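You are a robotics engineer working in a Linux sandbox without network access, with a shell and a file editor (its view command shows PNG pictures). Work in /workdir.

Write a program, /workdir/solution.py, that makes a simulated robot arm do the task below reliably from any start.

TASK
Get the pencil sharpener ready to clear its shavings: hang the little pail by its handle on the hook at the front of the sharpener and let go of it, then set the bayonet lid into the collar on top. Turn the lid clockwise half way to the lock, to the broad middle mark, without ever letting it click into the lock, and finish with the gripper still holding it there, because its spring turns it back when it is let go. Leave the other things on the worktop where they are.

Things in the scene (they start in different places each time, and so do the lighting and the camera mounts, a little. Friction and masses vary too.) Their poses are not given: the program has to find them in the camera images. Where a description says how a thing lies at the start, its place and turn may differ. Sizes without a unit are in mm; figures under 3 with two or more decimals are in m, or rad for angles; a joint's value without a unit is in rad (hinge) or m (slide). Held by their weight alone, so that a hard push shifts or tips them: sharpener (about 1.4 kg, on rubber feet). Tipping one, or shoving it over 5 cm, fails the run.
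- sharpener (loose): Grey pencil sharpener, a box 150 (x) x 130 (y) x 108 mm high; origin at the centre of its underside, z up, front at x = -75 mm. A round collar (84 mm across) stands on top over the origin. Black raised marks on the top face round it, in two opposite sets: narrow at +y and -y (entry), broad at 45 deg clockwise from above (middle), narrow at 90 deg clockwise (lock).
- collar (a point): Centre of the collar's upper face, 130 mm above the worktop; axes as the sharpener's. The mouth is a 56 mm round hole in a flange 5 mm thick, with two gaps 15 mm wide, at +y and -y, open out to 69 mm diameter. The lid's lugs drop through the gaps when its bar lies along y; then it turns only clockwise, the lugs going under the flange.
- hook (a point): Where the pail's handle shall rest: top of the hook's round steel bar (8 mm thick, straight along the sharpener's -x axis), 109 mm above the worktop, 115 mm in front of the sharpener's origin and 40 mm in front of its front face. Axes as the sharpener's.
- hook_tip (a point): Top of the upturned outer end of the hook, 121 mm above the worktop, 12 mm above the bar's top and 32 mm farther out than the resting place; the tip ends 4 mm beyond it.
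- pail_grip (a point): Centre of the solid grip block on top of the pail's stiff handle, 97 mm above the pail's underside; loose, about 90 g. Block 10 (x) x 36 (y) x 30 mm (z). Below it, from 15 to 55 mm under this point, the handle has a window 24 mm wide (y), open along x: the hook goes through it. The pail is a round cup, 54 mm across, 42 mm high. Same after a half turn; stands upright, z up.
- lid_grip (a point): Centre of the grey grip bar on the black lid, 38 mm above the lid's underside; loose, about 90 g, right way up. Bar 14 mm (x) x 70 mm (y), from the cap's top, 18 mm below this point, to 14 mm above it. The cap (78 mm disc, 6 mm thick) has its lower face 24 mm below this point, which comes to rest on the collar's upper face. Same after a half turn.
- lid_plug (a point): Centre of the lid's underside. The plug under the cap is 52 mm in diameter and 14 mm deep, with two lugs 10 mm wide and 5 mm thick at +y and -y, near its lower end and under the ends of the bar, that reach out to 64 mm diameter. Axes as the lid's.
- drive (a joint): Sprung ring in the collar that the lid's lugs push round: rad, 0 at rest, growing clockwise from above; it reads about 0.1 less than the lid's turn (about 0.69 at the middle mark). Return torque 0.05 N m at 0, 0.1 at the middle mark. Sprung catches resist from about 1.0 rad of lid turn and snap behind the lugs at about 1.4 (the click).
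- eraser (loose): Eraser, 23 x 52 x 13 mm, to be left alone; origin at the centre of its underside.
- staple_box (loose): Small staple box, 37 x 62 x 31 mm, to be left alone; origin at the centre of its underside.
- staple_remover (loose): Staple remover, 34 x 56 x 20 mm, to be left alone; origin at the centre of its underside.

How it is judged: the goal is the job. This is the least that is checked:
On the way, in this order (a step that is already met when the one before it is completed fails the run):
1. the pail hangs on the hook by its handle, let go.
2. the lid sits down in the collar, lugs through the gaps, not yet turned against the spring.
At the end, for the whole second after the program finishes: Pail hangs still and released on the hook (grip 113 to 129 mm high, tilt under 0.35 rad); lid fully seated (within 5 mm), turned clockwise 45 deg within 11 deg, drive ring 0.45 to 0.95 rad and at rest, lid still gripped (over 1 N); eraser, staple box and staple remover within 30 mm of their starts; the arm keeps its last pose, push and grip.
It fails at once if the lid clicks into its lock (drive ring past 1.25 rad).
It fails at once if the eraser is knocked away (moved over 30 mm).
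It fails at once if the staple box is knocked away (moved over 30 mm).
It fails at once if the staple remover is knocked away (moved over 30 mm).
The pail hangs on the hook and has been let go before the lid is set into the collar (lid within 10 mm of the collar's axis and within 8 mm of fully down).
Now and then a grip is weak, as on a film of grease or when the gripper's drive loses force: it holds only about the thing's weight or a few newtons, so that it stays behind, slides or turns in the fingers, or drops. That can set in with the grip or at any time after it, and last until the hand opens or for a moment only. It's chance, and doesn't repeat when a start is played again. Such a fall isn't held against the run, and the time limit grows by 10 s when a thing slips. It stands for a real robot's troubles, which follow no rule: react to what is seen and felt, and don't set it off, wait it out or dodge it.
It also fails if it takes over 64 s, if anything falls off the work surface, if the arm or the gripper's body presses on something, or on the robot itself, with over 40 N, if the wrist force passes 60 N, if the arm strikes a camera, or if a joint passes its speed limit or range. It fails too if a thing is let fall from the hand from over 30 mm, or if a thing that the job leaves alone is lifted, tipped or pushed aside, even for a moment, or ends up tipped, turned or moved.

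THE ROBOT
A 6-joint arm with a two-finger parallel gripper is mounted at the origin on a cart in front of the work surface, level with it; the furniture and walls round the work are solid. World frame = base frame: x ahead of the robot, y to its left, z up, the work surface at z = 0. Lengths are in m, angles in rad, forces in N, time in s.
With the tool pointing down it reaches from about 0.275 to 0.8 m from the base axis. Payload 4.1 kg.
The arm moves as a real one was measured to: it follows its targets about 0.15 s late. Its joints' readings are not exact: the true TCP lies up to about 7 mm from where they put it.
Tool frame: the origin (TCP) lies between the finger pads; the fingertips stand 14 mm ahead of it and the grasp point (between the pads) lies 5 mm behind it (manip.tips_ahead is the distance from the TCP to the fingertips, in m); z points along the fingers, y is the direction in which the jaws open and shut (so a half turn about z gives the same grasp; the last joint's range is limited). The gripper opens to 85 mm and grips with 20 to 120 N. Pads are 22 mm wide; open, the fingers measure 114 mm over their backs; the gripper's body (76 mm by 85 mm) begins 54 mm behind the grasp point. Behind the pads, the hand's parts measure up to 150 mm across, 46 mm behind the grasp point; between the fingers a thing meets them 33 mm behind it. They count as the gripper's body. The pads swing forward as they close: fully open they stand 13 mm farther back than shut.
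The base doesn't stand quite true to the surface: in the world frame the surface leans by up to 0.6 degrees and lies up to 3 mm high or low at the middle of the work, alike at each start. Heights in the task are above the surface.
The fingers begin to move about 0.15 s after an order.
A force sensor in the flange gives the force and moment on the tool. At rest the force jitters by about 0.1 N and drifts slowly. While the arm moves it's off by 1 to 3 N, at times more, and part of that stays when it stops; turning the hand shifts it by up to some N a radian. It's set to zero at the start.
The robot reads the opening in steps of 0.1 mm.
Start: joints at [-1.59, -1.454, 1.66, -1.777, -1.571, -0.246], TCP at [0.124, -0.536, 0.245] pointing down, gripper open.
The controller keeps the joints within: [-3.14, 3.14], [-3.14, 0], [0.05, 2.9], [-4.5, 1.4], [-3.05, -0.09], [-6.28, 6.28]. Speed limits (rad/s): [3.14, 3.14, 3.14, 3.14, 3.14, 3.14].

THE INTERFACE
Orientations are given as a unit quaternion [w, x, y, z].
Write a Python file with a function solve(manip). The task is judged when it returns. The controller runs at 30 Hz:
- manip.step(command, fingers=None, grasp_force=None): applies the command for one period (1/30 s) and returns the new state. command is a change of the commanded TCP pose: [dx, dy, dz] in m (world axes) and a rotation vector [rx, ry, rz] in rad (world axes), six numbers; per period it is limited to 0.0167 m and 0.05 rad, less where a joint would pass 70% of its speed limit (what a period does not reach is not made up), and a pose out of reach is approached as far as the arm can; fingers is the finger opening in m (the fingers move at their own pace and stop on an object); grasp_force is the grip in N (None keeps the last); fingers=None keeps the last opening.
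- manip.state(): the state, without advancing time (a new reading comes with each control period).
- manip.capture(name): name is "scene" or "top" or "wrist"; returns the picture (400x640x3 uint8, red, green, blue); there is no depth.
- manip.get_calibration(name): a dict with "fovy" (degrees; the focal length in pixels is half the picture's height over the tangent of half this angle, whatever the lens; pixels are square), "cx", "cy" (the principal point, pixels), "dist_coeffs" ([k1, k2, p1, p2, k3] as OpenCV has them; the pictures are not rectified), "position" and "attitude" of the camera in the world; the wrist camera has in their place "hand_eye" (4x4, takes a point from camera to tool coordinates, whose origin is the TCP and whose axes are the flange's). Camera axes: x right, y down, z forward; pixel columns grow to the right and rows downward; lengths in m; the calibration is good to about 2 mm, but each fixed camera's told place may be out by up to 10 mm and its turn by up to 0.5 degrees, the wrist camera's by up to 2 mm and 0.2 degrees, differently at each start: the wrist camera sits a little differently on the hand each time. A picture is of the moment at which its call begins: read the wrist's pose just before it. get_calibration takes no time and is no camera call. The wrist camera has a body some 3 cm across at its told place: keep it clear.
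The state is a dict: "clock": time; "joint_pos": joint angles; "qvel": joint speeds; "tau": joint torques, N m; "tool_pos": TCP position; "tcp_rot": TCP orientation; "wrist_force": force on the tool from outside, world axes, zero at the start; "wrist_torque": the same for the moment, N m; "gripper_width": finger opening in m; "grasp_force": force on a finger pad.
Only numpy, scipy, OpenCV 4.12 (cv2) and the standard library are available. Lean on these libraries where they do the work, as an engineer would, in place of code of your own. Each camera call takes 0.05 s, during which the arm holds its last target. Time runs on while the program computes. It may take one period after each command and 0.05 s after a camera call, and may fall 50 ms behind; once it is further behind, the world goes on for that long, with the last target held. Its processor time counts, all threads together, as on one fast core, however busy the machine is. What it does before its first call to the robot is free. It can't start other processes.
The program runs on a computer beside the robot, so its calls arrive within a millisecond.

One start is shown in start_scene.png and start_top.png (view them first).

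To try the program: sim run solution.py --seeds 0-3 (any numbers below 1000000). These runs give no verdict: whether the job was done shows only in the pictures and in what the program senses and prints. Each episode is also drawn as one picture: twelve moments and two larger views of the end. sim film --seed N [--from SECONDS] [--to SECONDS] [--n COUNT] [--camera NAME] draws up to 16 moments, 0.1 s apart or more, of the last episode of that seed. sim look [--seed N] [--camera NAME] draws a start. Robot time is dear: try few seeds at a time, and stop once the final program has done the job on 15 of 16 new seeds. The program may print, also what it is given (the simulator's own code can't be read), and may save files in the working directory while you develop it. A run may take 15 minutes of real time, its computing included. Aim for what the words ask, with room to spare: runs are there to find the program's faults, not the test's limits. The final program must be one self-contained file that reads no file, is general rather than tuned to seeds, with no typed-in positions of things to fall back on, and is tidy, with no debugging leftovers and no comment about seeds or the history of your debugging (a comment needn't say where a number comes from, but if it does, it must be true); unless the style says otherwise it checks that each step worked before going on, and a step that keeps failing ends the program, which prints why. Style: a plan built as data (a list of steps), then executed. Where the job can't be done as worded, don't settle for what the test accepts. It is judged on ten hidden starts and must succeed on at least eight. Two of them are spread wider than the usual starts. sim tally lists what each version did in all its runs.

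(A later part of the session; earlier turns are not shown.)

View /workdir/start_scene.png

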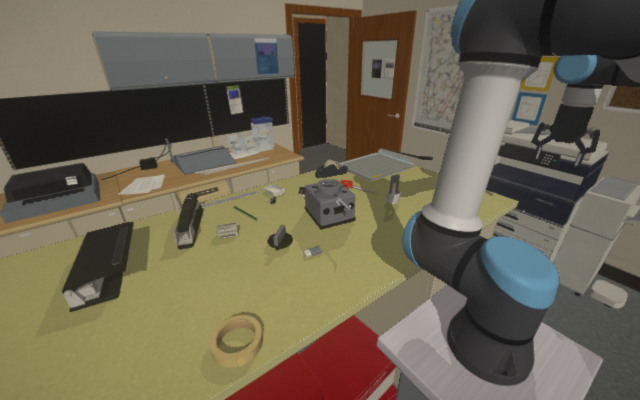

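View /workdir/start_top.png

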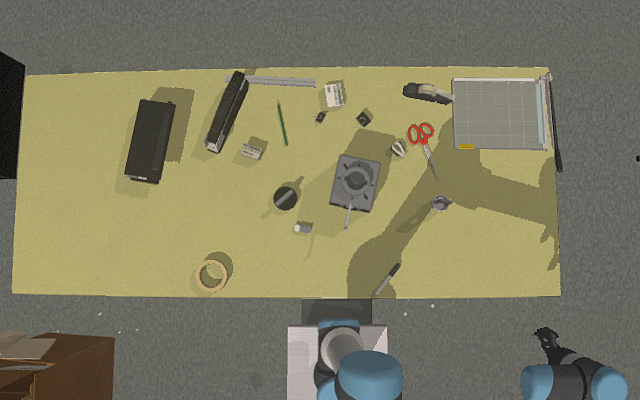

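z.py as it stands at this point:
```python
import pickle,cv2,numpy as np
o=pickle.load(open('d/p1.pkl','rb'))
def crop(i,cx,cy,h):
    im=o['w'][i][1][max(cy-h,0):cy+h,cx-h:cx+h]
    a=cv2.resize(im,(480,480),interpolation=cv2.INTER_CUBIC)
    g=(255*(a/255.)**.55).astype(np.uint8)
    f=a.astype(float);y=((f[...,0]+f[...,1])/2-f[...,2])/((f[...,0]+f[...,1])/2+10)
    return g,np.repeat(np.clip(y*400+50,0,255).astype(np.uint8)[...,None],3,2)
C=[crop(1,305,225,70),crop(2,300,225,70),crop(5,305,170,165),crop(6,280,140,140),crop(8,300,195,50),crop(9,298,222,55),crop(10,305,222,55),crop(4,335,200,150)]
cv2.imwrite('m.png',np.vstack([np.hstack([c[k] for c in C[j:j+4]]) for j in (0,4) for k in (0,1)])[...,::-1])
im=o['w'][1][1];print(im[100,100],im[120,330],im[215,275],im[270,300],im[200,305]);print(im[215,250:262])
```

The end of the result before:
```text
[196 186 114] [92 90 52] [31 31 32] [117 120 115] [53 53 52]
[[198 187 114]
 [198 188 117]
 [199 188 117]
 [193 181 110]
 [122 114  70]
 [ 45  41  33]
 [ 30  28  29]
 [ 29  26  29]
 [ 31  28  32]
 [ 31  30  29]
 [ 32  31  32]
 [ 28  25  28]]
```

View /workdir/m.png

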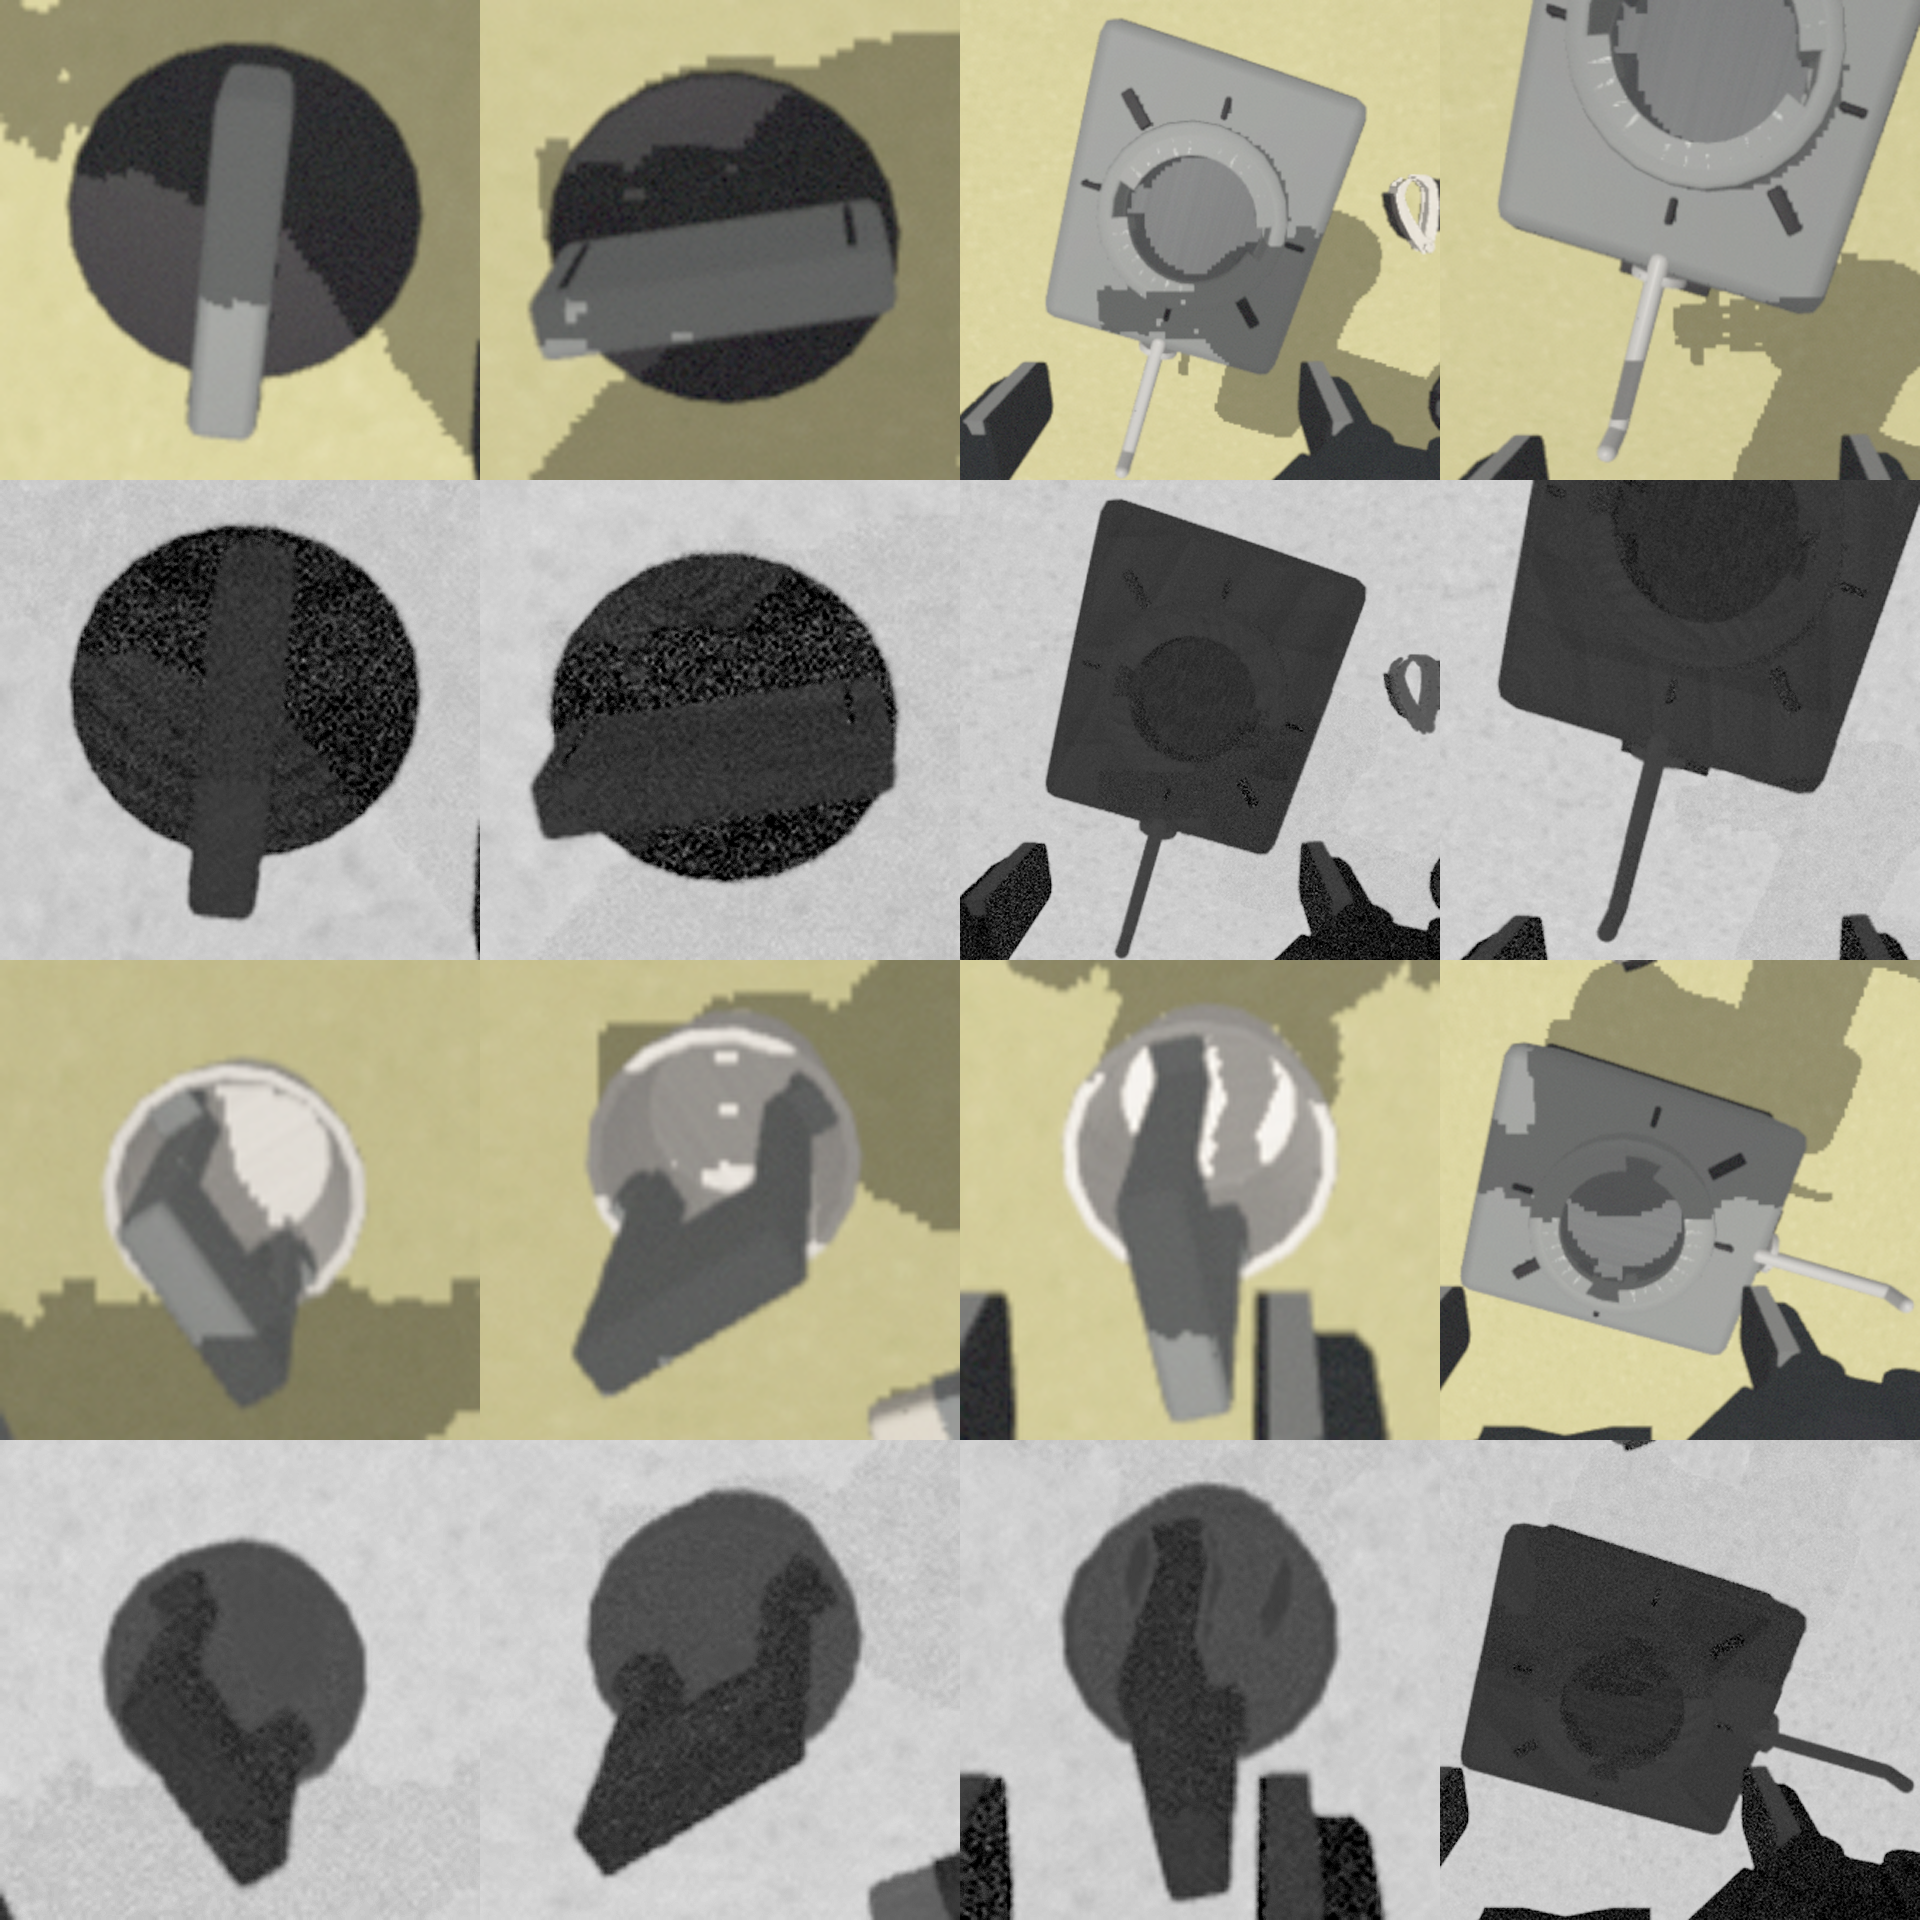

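```bash
cd /workdir; cat > vis.py <<'E'
import cv2
import numpy as np
from scipy.ndimage import map_coordinates
from scipy.optimize import least_squares
from scipy.spatial.transform import Rotation

MM = 1e-3

def pose(xyz=(0, 0, 0), rotation=None):
    T = np.eye(4)
    T[:3, 3] = xyz
    if rotation is not None:
        T[:3, :3] = rotation.as_matrix()
    return T
def upright(xyz, yaw): return pose(xyz, Rotation.from_euler("z", yaw))
def apply(T,p): return np.asarray(p) @ T[:3,:3].T + T[:3,3]
def tool_pose(s): return pose(s['tool_pos'],Rotation.from_quat(s['tcp_rot'],scalar_first=True))
class View:
    def __init__(self,img,cal,T):
        f=img.shape[0]/2/np.tan(np.radians(cal['fovy'])/2)
        self.K=np.array([[f,0,cal['cx']],[0,f,cal['cy']],[0,0,1]]);self.d=np.array(cal['dist_coeffs']);self.T=T;self.Ti=np.linalg.inv(T);self.img=img
    def project(self,P):
        return cv2.projectPoints(apply(self.Ti,P).reshape(-1,3),np.zeros(3),np.zeros(3),self.K,self.d)[0][:,0]
E
cat > z.py <<'E'
from vis import *
import pickle
o=pickle.load(open('d/p1.pkl','rb'));c=o['cal']['wrist']
out=[]
for i,z in [(5,.108),(4,.108),(7,.108),(5,.130),(4,.130),(6,.108)]:
    s,im=o['w'][i];v=View(im,c,tool_pose(s)@c['hand_eye'])
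    g=np.mgrid[-80:80:.25,-80:80:.25]*MM
    P=apply(upright([.6475,-.0714,0],-.27),np.stack([-g[0],-g[1],0*g[0]+z],-1).reshape(-1,3))
    uv=v.project(P).reshape(640,640,2).astype(np.float32)
    r=cv2.remap(im,uv,None,cv2.INTER_CUBIC);r=(255*(r/255)**.6).astype(np.uint8)
    r[::40,::4]=(255,0,0);r[::4,::40]=(255,0,0);out.append(r)
cv2.imwrite('m.png',np.vstack([np.hstack(out[:3]),np.hstack(out[3:])])[...,::-1])
E
python3 z.py
```

View /workdir/m.png

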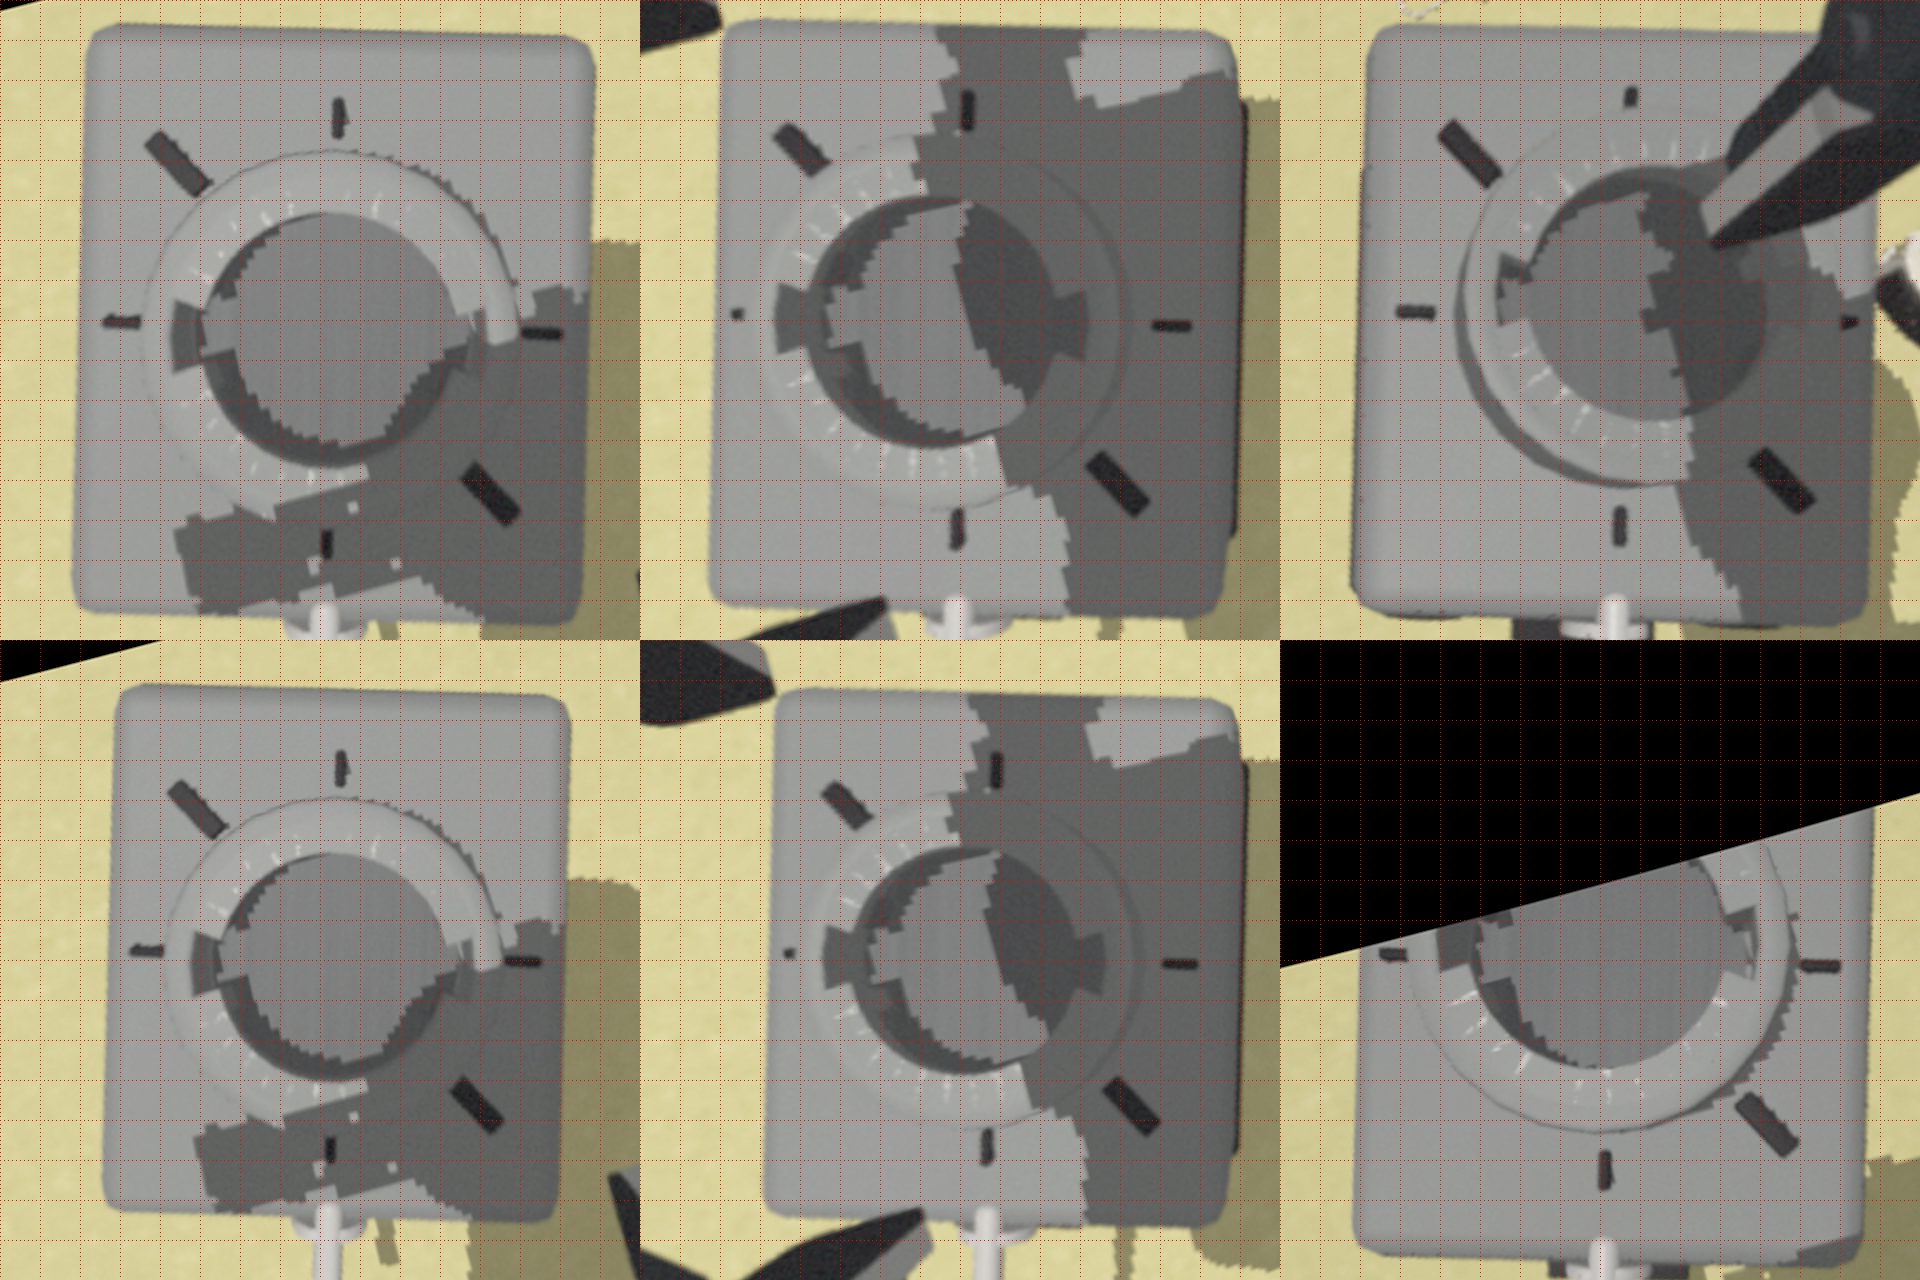

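```bash
cd /workdir; cat > vis.py <<'E'
from dataclasses import dataclass
from itertools import product
from typing import Callable, NamedTuple

import cv2
import numpy as np
from scipy.ndimage import gaussian_filter1d, maximum_filter
from scipy.spatial.transform import Rotation

cv2.setNumThreads(1)
MM = 1e-3


# ---------------------------------------------------------------- poses (4x4)

def pose(xyz=(0, 0, 0), rotvec=(0, 0, 0)):
    T = np.eye(4)
    T[:3, :3] = cv2.Rodrigues(np.asarray(rotvec, float))[0]
    T[:3, 3] = xyz
    return T


def upright(xyz, yaw):
    return pose(xyz, (0, 0, yaw))


def hand_down(xyz, yaw):
    return upright(xyz, yaw) @ pose(rotvec=(np.pi, 0, 0))


def shifted(T, dx=0.0, dy=0.0, dz=0.0):
    """T moved along the world's axes."""
    return pose((dx, dy, dz)) @ T


def apply(T, points):
    return np.asarray(points) @ T[:3, :3].T + T[:3, 3]


def rotvec_of(T):
    return Rotation.from_matrix(T[:3, :3]).as_rotvec()


def yaw_of(T):
    return np.arctan2(T[1, 0], T[0, 0])


def tilt_of(T):
    return np.arccos(np.clip(T[2, 2], -1, 1))


def wrap(angle, period=2 * np.pi):
    return (angle + period / 2) % period - period / 2


inv = np.linalg.inv


# ---------------------------------------------------------------- shapes (given in mm)

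def box(x, y, z, radius=0.0):
    """Vertices of a box with the given spans, its edges rounded by radius."""
    core = np.array(list(product(*[(lo + radius, hi - radius) for lo, hi in (x, y, z)])), float)
    if not radius:
        return core
    ball = np.array([d for d in product(range(3), repeat=3) if max(d) == 2], float)
    ball *= radius / np.linalg.norm(ball, axis=1, keepdims=True)
    return np.vstack([c + ball * np.sign(c - core.mean(0)) for c in core])


def cylinder(diameter, z):
    a = np.linspace(0, 2 * np.pi, 48, endpoint=False)
    return np.vstack([np.c_[diameter / 2 * np.cos(a), diameter / 2 * np.sin(a), np.full(48, h)] for h in z])


def rod(start, end, radius):
    ball = box(*[(-radius - 1e-6, radius + 1e-6)] * 3, radius)
    return np.vstack([ball + start, ball + end])


def mark(degrees, width, radii):
    return apply(upright((0, 0, 0), np.radians(degrees)), box(radii, (-width / 2, width / 2), (108, 109)))


BLACK, GREY, LIGHT = -1, 0, 1


class Model:
    """A thing as convex parts, each with a shade, listed from the lowest to the highest.

    Its origin lies on its axis, `height` above its underside.
    """

    def __init__(self, name, height, radius, period, parts):
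        self.name, self.height, self.radius, self.period = name, height * MM, radius * MM, period
        self.parts = [(vertices - (0, 0, height)) * MM for _, vertices in parts]
        self.shades = np.array([shade for shade, _ in parts])


def sharpener(r=7,hx=75,hy=65,n0=48,n1=58,b0=48,b1=65,pl=0):
  return Model("sharpener", 130, 65, 2 * np.pi, [
    (GREY, box((-75-pl, 75+pl), (-65-pl, 65+pl), (0, 12), 5)),
    (GREY, box((-hx, hx), (-hy, hy), (0, 108), r)),
    *[(BLACK, mark(a, 3, (n0, n1))) for a in (0, 90, 180, 270)],
    *[(BLACK, mark(a, 6, (b0, b1))) for a in (45, 225)],
    (GREY, cylinder(84, (108, 130))),
    (GREY, rod((-74, 0, 105), (-135, 0, 105), 4)),
    (GREY, rod((-135, 0, 105), (-147, 0, 117), 4))])
SHARPENER=sharpener()
PAIL = Model("pail", 97, 27, np.pi, [
    (LIGHT, cylinder(54, (0, 42))),
    (GREY, box((-5, 5), (12, 18), (42, 82))),
    (GREY, box((-5, 5), (-18, -12), (42, 82))),
    (GREY, box((-5, 5), (-18, 18), (82, 112)))])
LID = Model("lid", 38, 39, np.pi, [
    (BLACK, cylinder(52, (0, 14))),
    (BLACK, cylinder(78, (14, 20))),
    (GREY, box((-7, 7), (-35, 35), (20, 52), 1.5))])


def hand_parts(opening):
    """Convex parts that enclose what the wrist camera sees of the hand, in the tool frame."""
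    gap = opening / MM / 2
    tip = 15 - 12 * (gap / 42.5) ** 2
    parts = [box((-38, 38), (-45, 45), (-90, -58))]
    for side in (1, -1):
        pad = box((-12, 12), (gap - 1, gap + 9), (tip - 40, tip))
        knuckle = box((-19, 19), (gap - 2, gap + 28), (tip - 55, tip - 36))
        root = box((-20, 20), (8, 66), (-75, -55))
        parts += [part * (1, side, 1) for part in (pad, np.vstack([knuckle, root]))]
    return [part * MM for part in parts]


# ---------------------------------------------------------------- vision

class View:
    """A picture, its camera's pose, and the convex things (world frame) that stand in the way."""

    def __init__(self, image, calibration, camera, blockers=()):
        focal = image.shape[0] / 2 / np.tan(np.radians(calibration["fovy"]) / 2)
        self.matrix = np.array([[focal, 0, calibration["cx"]], [0, focal, calibration["cy"]], [0, 0, 1]])
        self.distortion = np.asarray(calibration["dist_coeffs"], float)
        self.camera, self.to_camera = camera, inv(camera)
        rgb = image.astype(np.float32)
        warm, blue = (rgb[..., 0] + rgb[..., 1]) / 2, rgb[..., 2]
        # The ratio of warm to blue light tells the yellow worktop from grey things, in shadow too.
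        ratio = np.log((warm + 6) / (blue + 6))
        counts, bins = np.histogram(ratio[::4, ::4], 40, (0.22, 1.0))
        level = bins[counts.argmax()] + 0.01
        self.worktop = np.clip((ratio - level + 0.42) / 0.34, 0, 1).astype(np.float32)
        self.brightness = np.log(warm + 6)
        yellow = warm - blue * np.float32(np.exp(level - 0.5))
        self.channels = cv2.merge([self.worktop, self.brightness, yellow, warm])
        self.blocked = np.zeros(image.shape[:2], np.uint8)
        for vertices in blockers:
            self.block(vertices)

    def block(self, vertices):
        fill(self.blocked, self.project(vertices), 1)

    def project(self, points):
        return cv2.projectPoints(apply(self.to_camera, points), np.zeros(3), np.zeros(3),
                                 self.matrix, self.distortion)[0][:, 0]

    def on_plane(self, pixel, z):
        """The point at height z that is seen at a pixel."""
        ray = cv2.undistortPoints(np.array([[pixel]], float), self.matrix, self.distortion)[0, 0]
        ray = self.camera[:3, :3] @ np.append(ray, 1)
        return self.camera[:3, 3] + ray * (z - self.camera[2, 3]) / ray[2]

    def scale(self, point):
        """Pixels per metre at a point."""
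        return self.matrix[0, 0] / apply(self.to_camera, point)[2]


def fill(canvas, pixels, value):
    hull = cv2.convexHull(np.round(pixels * 16).astype(np.int32))
    cv2.fillConvexPoly(canvas, hull, value, shift=4)


def lookup(image, pixels, interpolation=cv2.INTER_NEAREST, outside=0):
    grid = pixels.astype(np.float32).reshape(len(pixels), -1, 2)
    return cv2.remap(image, grid, None, interpolation, borderValue=outside).squeeze()


def match(view, model, guess, reach, yaws):
    """Template search within `reach` of an upright guess. Returns (score, pose); 1 is perfect."""
    scale = view.scale(guess)
    margin, ring = int(reach * scale) + 1, max(2, int(6 * MM * scale))
    zoom = 3 if scale < 600 else 1
    pad = 250
    seen = np.where(view.blocked, 0, 1 - 2 * view.worktop).astype(np.float32)
    seen, bright = (cv2.copyMakeBorder(a, *[pad] * 4, cv2.BORDER_CONSTANT) for a in (seen, view.brightness))
    best = (-1.0, upright(guess, 0))
    for yaw in yaws:
        outlines = [view.project(apply(upright(guess, yaw), part)) for part in model.parts]
        low = np.floor(np.vstack(outlines).min(0)).astype(int) - ring
        size = np.ceil(np.vstack(outlines).max(0)).astype(int) + ring - low
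        canvas = np.zeros(size[::-1] * zoom, np.uint8)
        for outline, shade in zip(outlines, model.shades):
            fill(canvas, (outline - low + 0.5) * zoom - 0.5, int(shade) + 2)
        inside, shade = (cv2.resize(a.astype(np.float32), tuple(size), interpolation=cv2.INTER_AREA)
                         for a in (canvas > 0, canvas))
        around = cv2.dilate(inside, np.ones((2 * ring + 1,) * 2)) - inside
        shape = (inside / inside.sum() - around / around.sum()) / 2
        shade -= inside * shade.sum() / inside.sum()
        shade /= np.abs(shade).sum() / 2
        (x0, y0), (x1, y1) = low + pad - margin, low + size + pad + margin
        if min(x0, y0) < 0 or x1 > seen.shape[1] or y1 > seen.shape[0]:
            continue
        score = cv2.matchTemplate(seen[y0:y1, x0:x1], shape, cv2.TM_CCORR)
        contrast = cv2.matchTemplate(bright[y0:y1, x0:x1], shade, cv2.TM_CCORR)
        score = 0.8 * score + 0.2 * np.tanh(contrast)
        _, top, _, where = cv2.minMaxLoc(score)
        if top > best[0]:
            pixel = view.project(guess[None])[0] + where - margin
            best = (top, upright(view.on_plane(pixel, guess[2]), yaw))
    return best


def candidates(view, model):
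    """Places within the arm's reach where an overhead view shows the thing, the best first."""
    things = cv2.morphologyEx((view.worktop < 0.5).astype(np.uint8), cv2.MORPH_OPEN, np.ones((2, 2)))
    depth = cv2.GaussianBlur(cv2.distanceTransform(things, cv2.DIST_L2, 5), (0, 0), 1)
    found = []
    for row, column in np.argwhere((depth == maximum_filter(depth, 11)) & (depth > 3)):
        middle = view.on_plane((column, row), model.height / 2)
        size = depth[row, column] / view.scale(middle) / model.radius
        if 0.55 < size < 1.45 and middle[0] > 0.1 and 0.25 < np.hypot(*middle[:2]) < 0.85:
            yaws = np.arange(0, model.period, np.radians(15))
            found.append(match(view, model, np.append(middle[:2], model.height), 0.02, yaws))
    return sorted(found, key=lambda item: -item[0])


def visible_edges(view, model, T):
    """Points along the thing's visible edges: (model point, pixel, outward normal, shade, shade beyond)."""
    labels = np.zeros_like(view.blocked)
    samples = []
    for index, part in enumerate(model.parts, 1):
        pixels = view.project(apply(T, part))
        fill(labels, pixels, index)
        hull = cv2.convexHull(pixels.astype(np.float32), returnPoints=False)[:, 0]
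        hull = np.append(hull, hull[0])
        sides = np.diff(pixels[hull], axis=0)
        lengths = np.linalg.norm(sides, axis=1) + 1e-9
        ends = np.cumsum(lengths)
        along = np.arange(1, ends[-1], 2.5)
        side = np.searchsorted(ends, along)
        back = ((ends[side] - along) / lengths[side])[:, None]
        points = part[hull[side]] * back + part[hull[side + 1]] * (1 - back)
        normals = sides[side][:, ::-1] * (1, -1) / lengths[side, None]
        samples.append((points, normals, np.full(len(side), index)))
    points, normals, index = map(np.concatenate, zip(*samples))
    pixels = view.project(apply(T, points))
    inner, outer = (lookup(labels, pixels + d * normals).astype(int) for d in (-1.2, 2.5))
    shades = np.append(np.nan, model.shades)
    free = np.maximum(*(lookup(view.blocked, pixels + d * normals, outside=1) for d in (-2, 3))) == 0
    keep = free & (inner == index) & (outer < index) & (shades[index] != shades[outer])
    return points[keep], pixels[keep], normals[keep], shades[index[keep]], shades[outer[keep]]


def edge_offsets(view, pixels, normals, shade, beyond, reach):
    """How far along each normal the picture shows the expected edge (pixels), NaN where it shows none."""
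    steps = np.arange(-reach - 2, reach + 2.25, 0.5)
    profiles = lookup(view.channels, pixels[:, None] + steps[:, None] * normals[:, None], cv2.INTER_LINEAR)
    worktop, brightness, yellow, warm = gaussian_filter1d(profiles, 1.2, axis=1, order=1).transpose(2, 0, 1)
    outline = np.isnan(beyond)
    sign = np.where(outline, shade == BLACK, np.sign(np.nan_to_num(beyond) - shade))[:, None]
    by_colour, by_light = worktop * outline[:, None], 0.8 * brightness * sign
    strength = np.minimum(np.maximum(by_colour, by_light), 0.25)
    peak = (strength * np.exp(-0.5 * (steps / reach) ** 2) * (np.abs(steps) <= reach)).argmax(1)
    rows = np.arange(len(peak))
    # The centroid of the plain pixel gradient is not drawn towards the darker side.
    slope = np.where((by_colour[rows, peak] > 0.08)[:, None], yellow, warm * sign)
    weight = np.maximum(slope, 0) ** 2 * (np.abs(steps - steps[peak, None]) <= 2) + 1e-9
    return np.where(strength[rows, peak] > 0.05, weight @ steps / weight.sum(1), np.nan)


def fit(view, model, guess, spread, reaches=(8, 5, 3, 2, 2)):
    """Fit the thing's edges to the picture. Returns (support, pose).

    spread is the guess's uncertainty along and about the thing's own axes; support is the share
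    of the edges found within a pixel, taken for the shade that has least.
    """
    spread = np.asarray(spread, float)
    delta = np.zeros(6)

    def placed(d):
        return guess @ pose(*np.split(d * spread, 2))

    for reach in reaches:
        points, pixels, normals, shade, beyond = visible_edges(view, model, placed(delta))
        if len(points) < 25:
            return 0.0, guess
        offsets = edge_offsets(view, pixels, normals, shade, beyond, reach)
        seen = ~np.isnan(offsets)
        jacobian = np.stack([((view.project(apply(placed(delta + d), points)) - pixels) * normals).sum(1) / 1e-3
                             for d in np.eye(6) * 1e-3], 1)
        J, step = jacobian[seen], np.zeros(6)
        for _ in range(6):
            weight = 1 / (1 + ((offsets[seen] - J @ step) / (0.3 * reach)) ** 2) ** 2
            step = np.linalg.solve(J.T * weight @ J + np.eye(6), J.T * weight @ offsets[seen] - delta)
        delta += step
    close = np.abs(offsets - jacobian @ step) < 1
    return min(close[shade == s].mean() for s in set(shade) if (shade == s).sum() > 8), placed(delta)
E
cat > dv.py <<'E'
from vis import *
import pickle,time
def tool_pose(s): return pose(s['tool_pos'],Rotation.from_quat(s['tcp_rot'],scalar_first=True).as_rotvec())
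def wv(s,im,c):
    T=tool_pose(s);return View(im,c,T@c['hand_eye'],[apply(T,p) for p in hand_parts(s['gripper_width'])])
def fv(im,c): return View(im,c,pose(c['position'],Rotation.from_quat(c['attitude'],scalar_first=True).as_rotvec()))
def fmt(T): return f"{np.round(T[:3,3]*1e3,1)} yaw {np.degrees(yaw_of(T)):.1f} tilt {np.degrees(tilt_of(T)):.1f}"
def draw(v,im,model,T,size=480):
    p,px,n,s,b=visible_edges(v,model,T);off=edge_offsets(v,px,n,s,b,2)
    c=(px.min(0)+px.max(0))/2;h=(px.max(0)-px.min(0)).max()/2+15;k=size/2/h
    A=np.array([[k,0,size/2-k*c[0]],[0,k,size/2-k*c[1]]])
    g=(255*(im/255)**.6).astype(np.uint8);g[...,2][v.blocked>0]|=96
    r=cv2.warpAffine(g,A,(size,size),flags=cv2.INTER_CUBIC)
    for q,o in zip(px@A[:,:2].T+A[:,2],off): cv2.circle(r,tuple(int(round(x)) for x in q),1,(0,200,0) if abs(o)<.6 else (255,0,0),-1)
    return r
def sheet(I,n=4,f='m.png'):
    I=I+[I[0]*0]*(-len(I)%n);cv2.imwrite(f,np.vstack([np.hstack(I[k:k+n]) for k in range(0,len(I),n)])[...,::-1])
E
cat > z.py <<'E'
from dv import *
o=pickle.load(open('d/p1.pkl','rb'));c=o['cal']['wrist']
tv=fv(o['top'],o['cal']['top']);G={}
for m in(SHARPENER,PAIL,LID):
    t=time.process_time();C=candidates(tv,m);print(m.name,time.process_time()-t,[(round(s,2),fmt(T)) for s,T in C[:4]]);G[m]=C[0][1]
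I=[]
for i,(s,im) in enumerate(o['w']):
    m=LID if i<4 else SHARPENER if i<8 else PAIL
    t=time.process_time();v=wv(s,im,c);t0=time.process_time()
    sc,T=match(v,m,G[m][:3,3],.025,yaw_of(G[m])+np.radians(np.arange(-12,13,4) if m is SHARPENER else np.arange(0,180,10)));t1=time.process_time()
    su,T2=fit(v,m,T,[.01,.01,.005,.005,.005,.2]);t2=time.process_time()
    print(i,round(sc,2),fmt(T),'|',round(su,2),fmt(T2),np.round([t0-t,t1-t0,t2-t1],3));I.append(draw(v,im,m,T2))
sheet(I)
E
python3 z.py
```

View /workdir/m.png

```text
sharpener 0.3258353949999999 [(0.76, '[650.1 -71.  130. ] yaw 165.0 tilt 0.0'), (0.3, '[204.9 781.5 130. ] yaw -165.0 tilt 0.0')]
pail 0.1489101359999998 [(0.72, '[491.7 219.7  97. ] yaw 45.0 tilt 0.0'), (0.45, '[ 479.3 -285.2   97. ] yaw 15.0 tilt 0.0'), (0.45, '[746.  398.3  97. ] yaw 60.0 tilt 0.0')]
lid 0.138832442 [(0.8, '[ 492.  -292.4   38. ] yaw 15.0 tilt 0.0'), (0.42, '[755.3 396.6  38. ] yaw 90.0 tilt 0.0'), (0.39, '[498.6 217.4  38. ] yaw 105.0 tilt 0.0')]
0 0.88 [ 489.8 -292.    38. ] yaw -175.0 tilt 0.0 | 0.96 [ 490.2 -291.9   37.3] yaw -170.9 tilt 0.0 [0.026 0.101 0.032]
1 0.74 [ 489.6 -291.6   38. ] yaw 15.0 tilt 0.0 | 1.0 [ 489.6 -292.    39.3] yaw 9.1 tilt 0.0 [0.013 0.117 0.025]
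2 0.69 [ 486.7 -293.    38. ] yaw -175.0 tilt 0.0 | 0.91 [ 487.5 -293.4   40.5] yaw -170.7 tilt 0.1 [0.011 0.114 0.03 ]
3 0.85 [ 486.6 -293.4   38. ] yaw -175.0 tilt 0.0 | 0.93 [ 487.6 -293.    38. ] yaw -171.0 tilt 0.0 [0.007 0.089 0.031]
4 0.64 [647.9 -74.  130. ] yaw 161.0 tilt 0.0 | 0.48 [646.5 -74.  133.9] yaw 162.9 tilt 0.7 [0.007 0.105 0.036]
5 0.7 [645.6 -73.4 130. ] yaw 161.0 tilt 0.0 | 0.81 [645.4 -74.1 132.7] yaw 163.0 tilt 0.2 [0.009 0.105 0.053]
6 -1.0 [650.1 -71.  130. ] yaw 0.0 tilt 0.0 | 0.06 [653.2 -72.3 131.8] yaw -2.9 tilt 0.0 [0.007 0.033 0.054]
7 0.63 [645.4 -75.4 130. ] yaw 161.0 tilt 0.0 | 0.53 [645.8 -75.4 133.2] yaw 162.7 tilt 0.1 [0.012 0.087 0.04 ]
8 0.86 [486.7 211.3  97. ] yaw -145.0 tilt 0.0 | 0.54 [486.4 211.3  95.9] yaw -145.8 tilt 0.1 [0.006 0.087 0.02 ]
9 0.7 [485.1 215.2  97. ] yaw -145.0 tilt 0.0 | 0.54 [484.7 214.6  95.6] yaw -145.6 tilt 0.1 [0.009 0.081 0.018]
10 0.64 [488.4 216.8  97. ] yaw -155.0 tilt 0.0 | 0.52 [485.3 221.3  89.3] yaw -140.7 tilt 0.2 [0.011 0.113 0.027]
11 0.75 [488.3 216.5  97. ] yaw -145.0 tilt 0.0 | 0.68 [487.7 215.9  95.8] yaw -147.5 tilt 0.1 [0.008 0.099 0.025]
```

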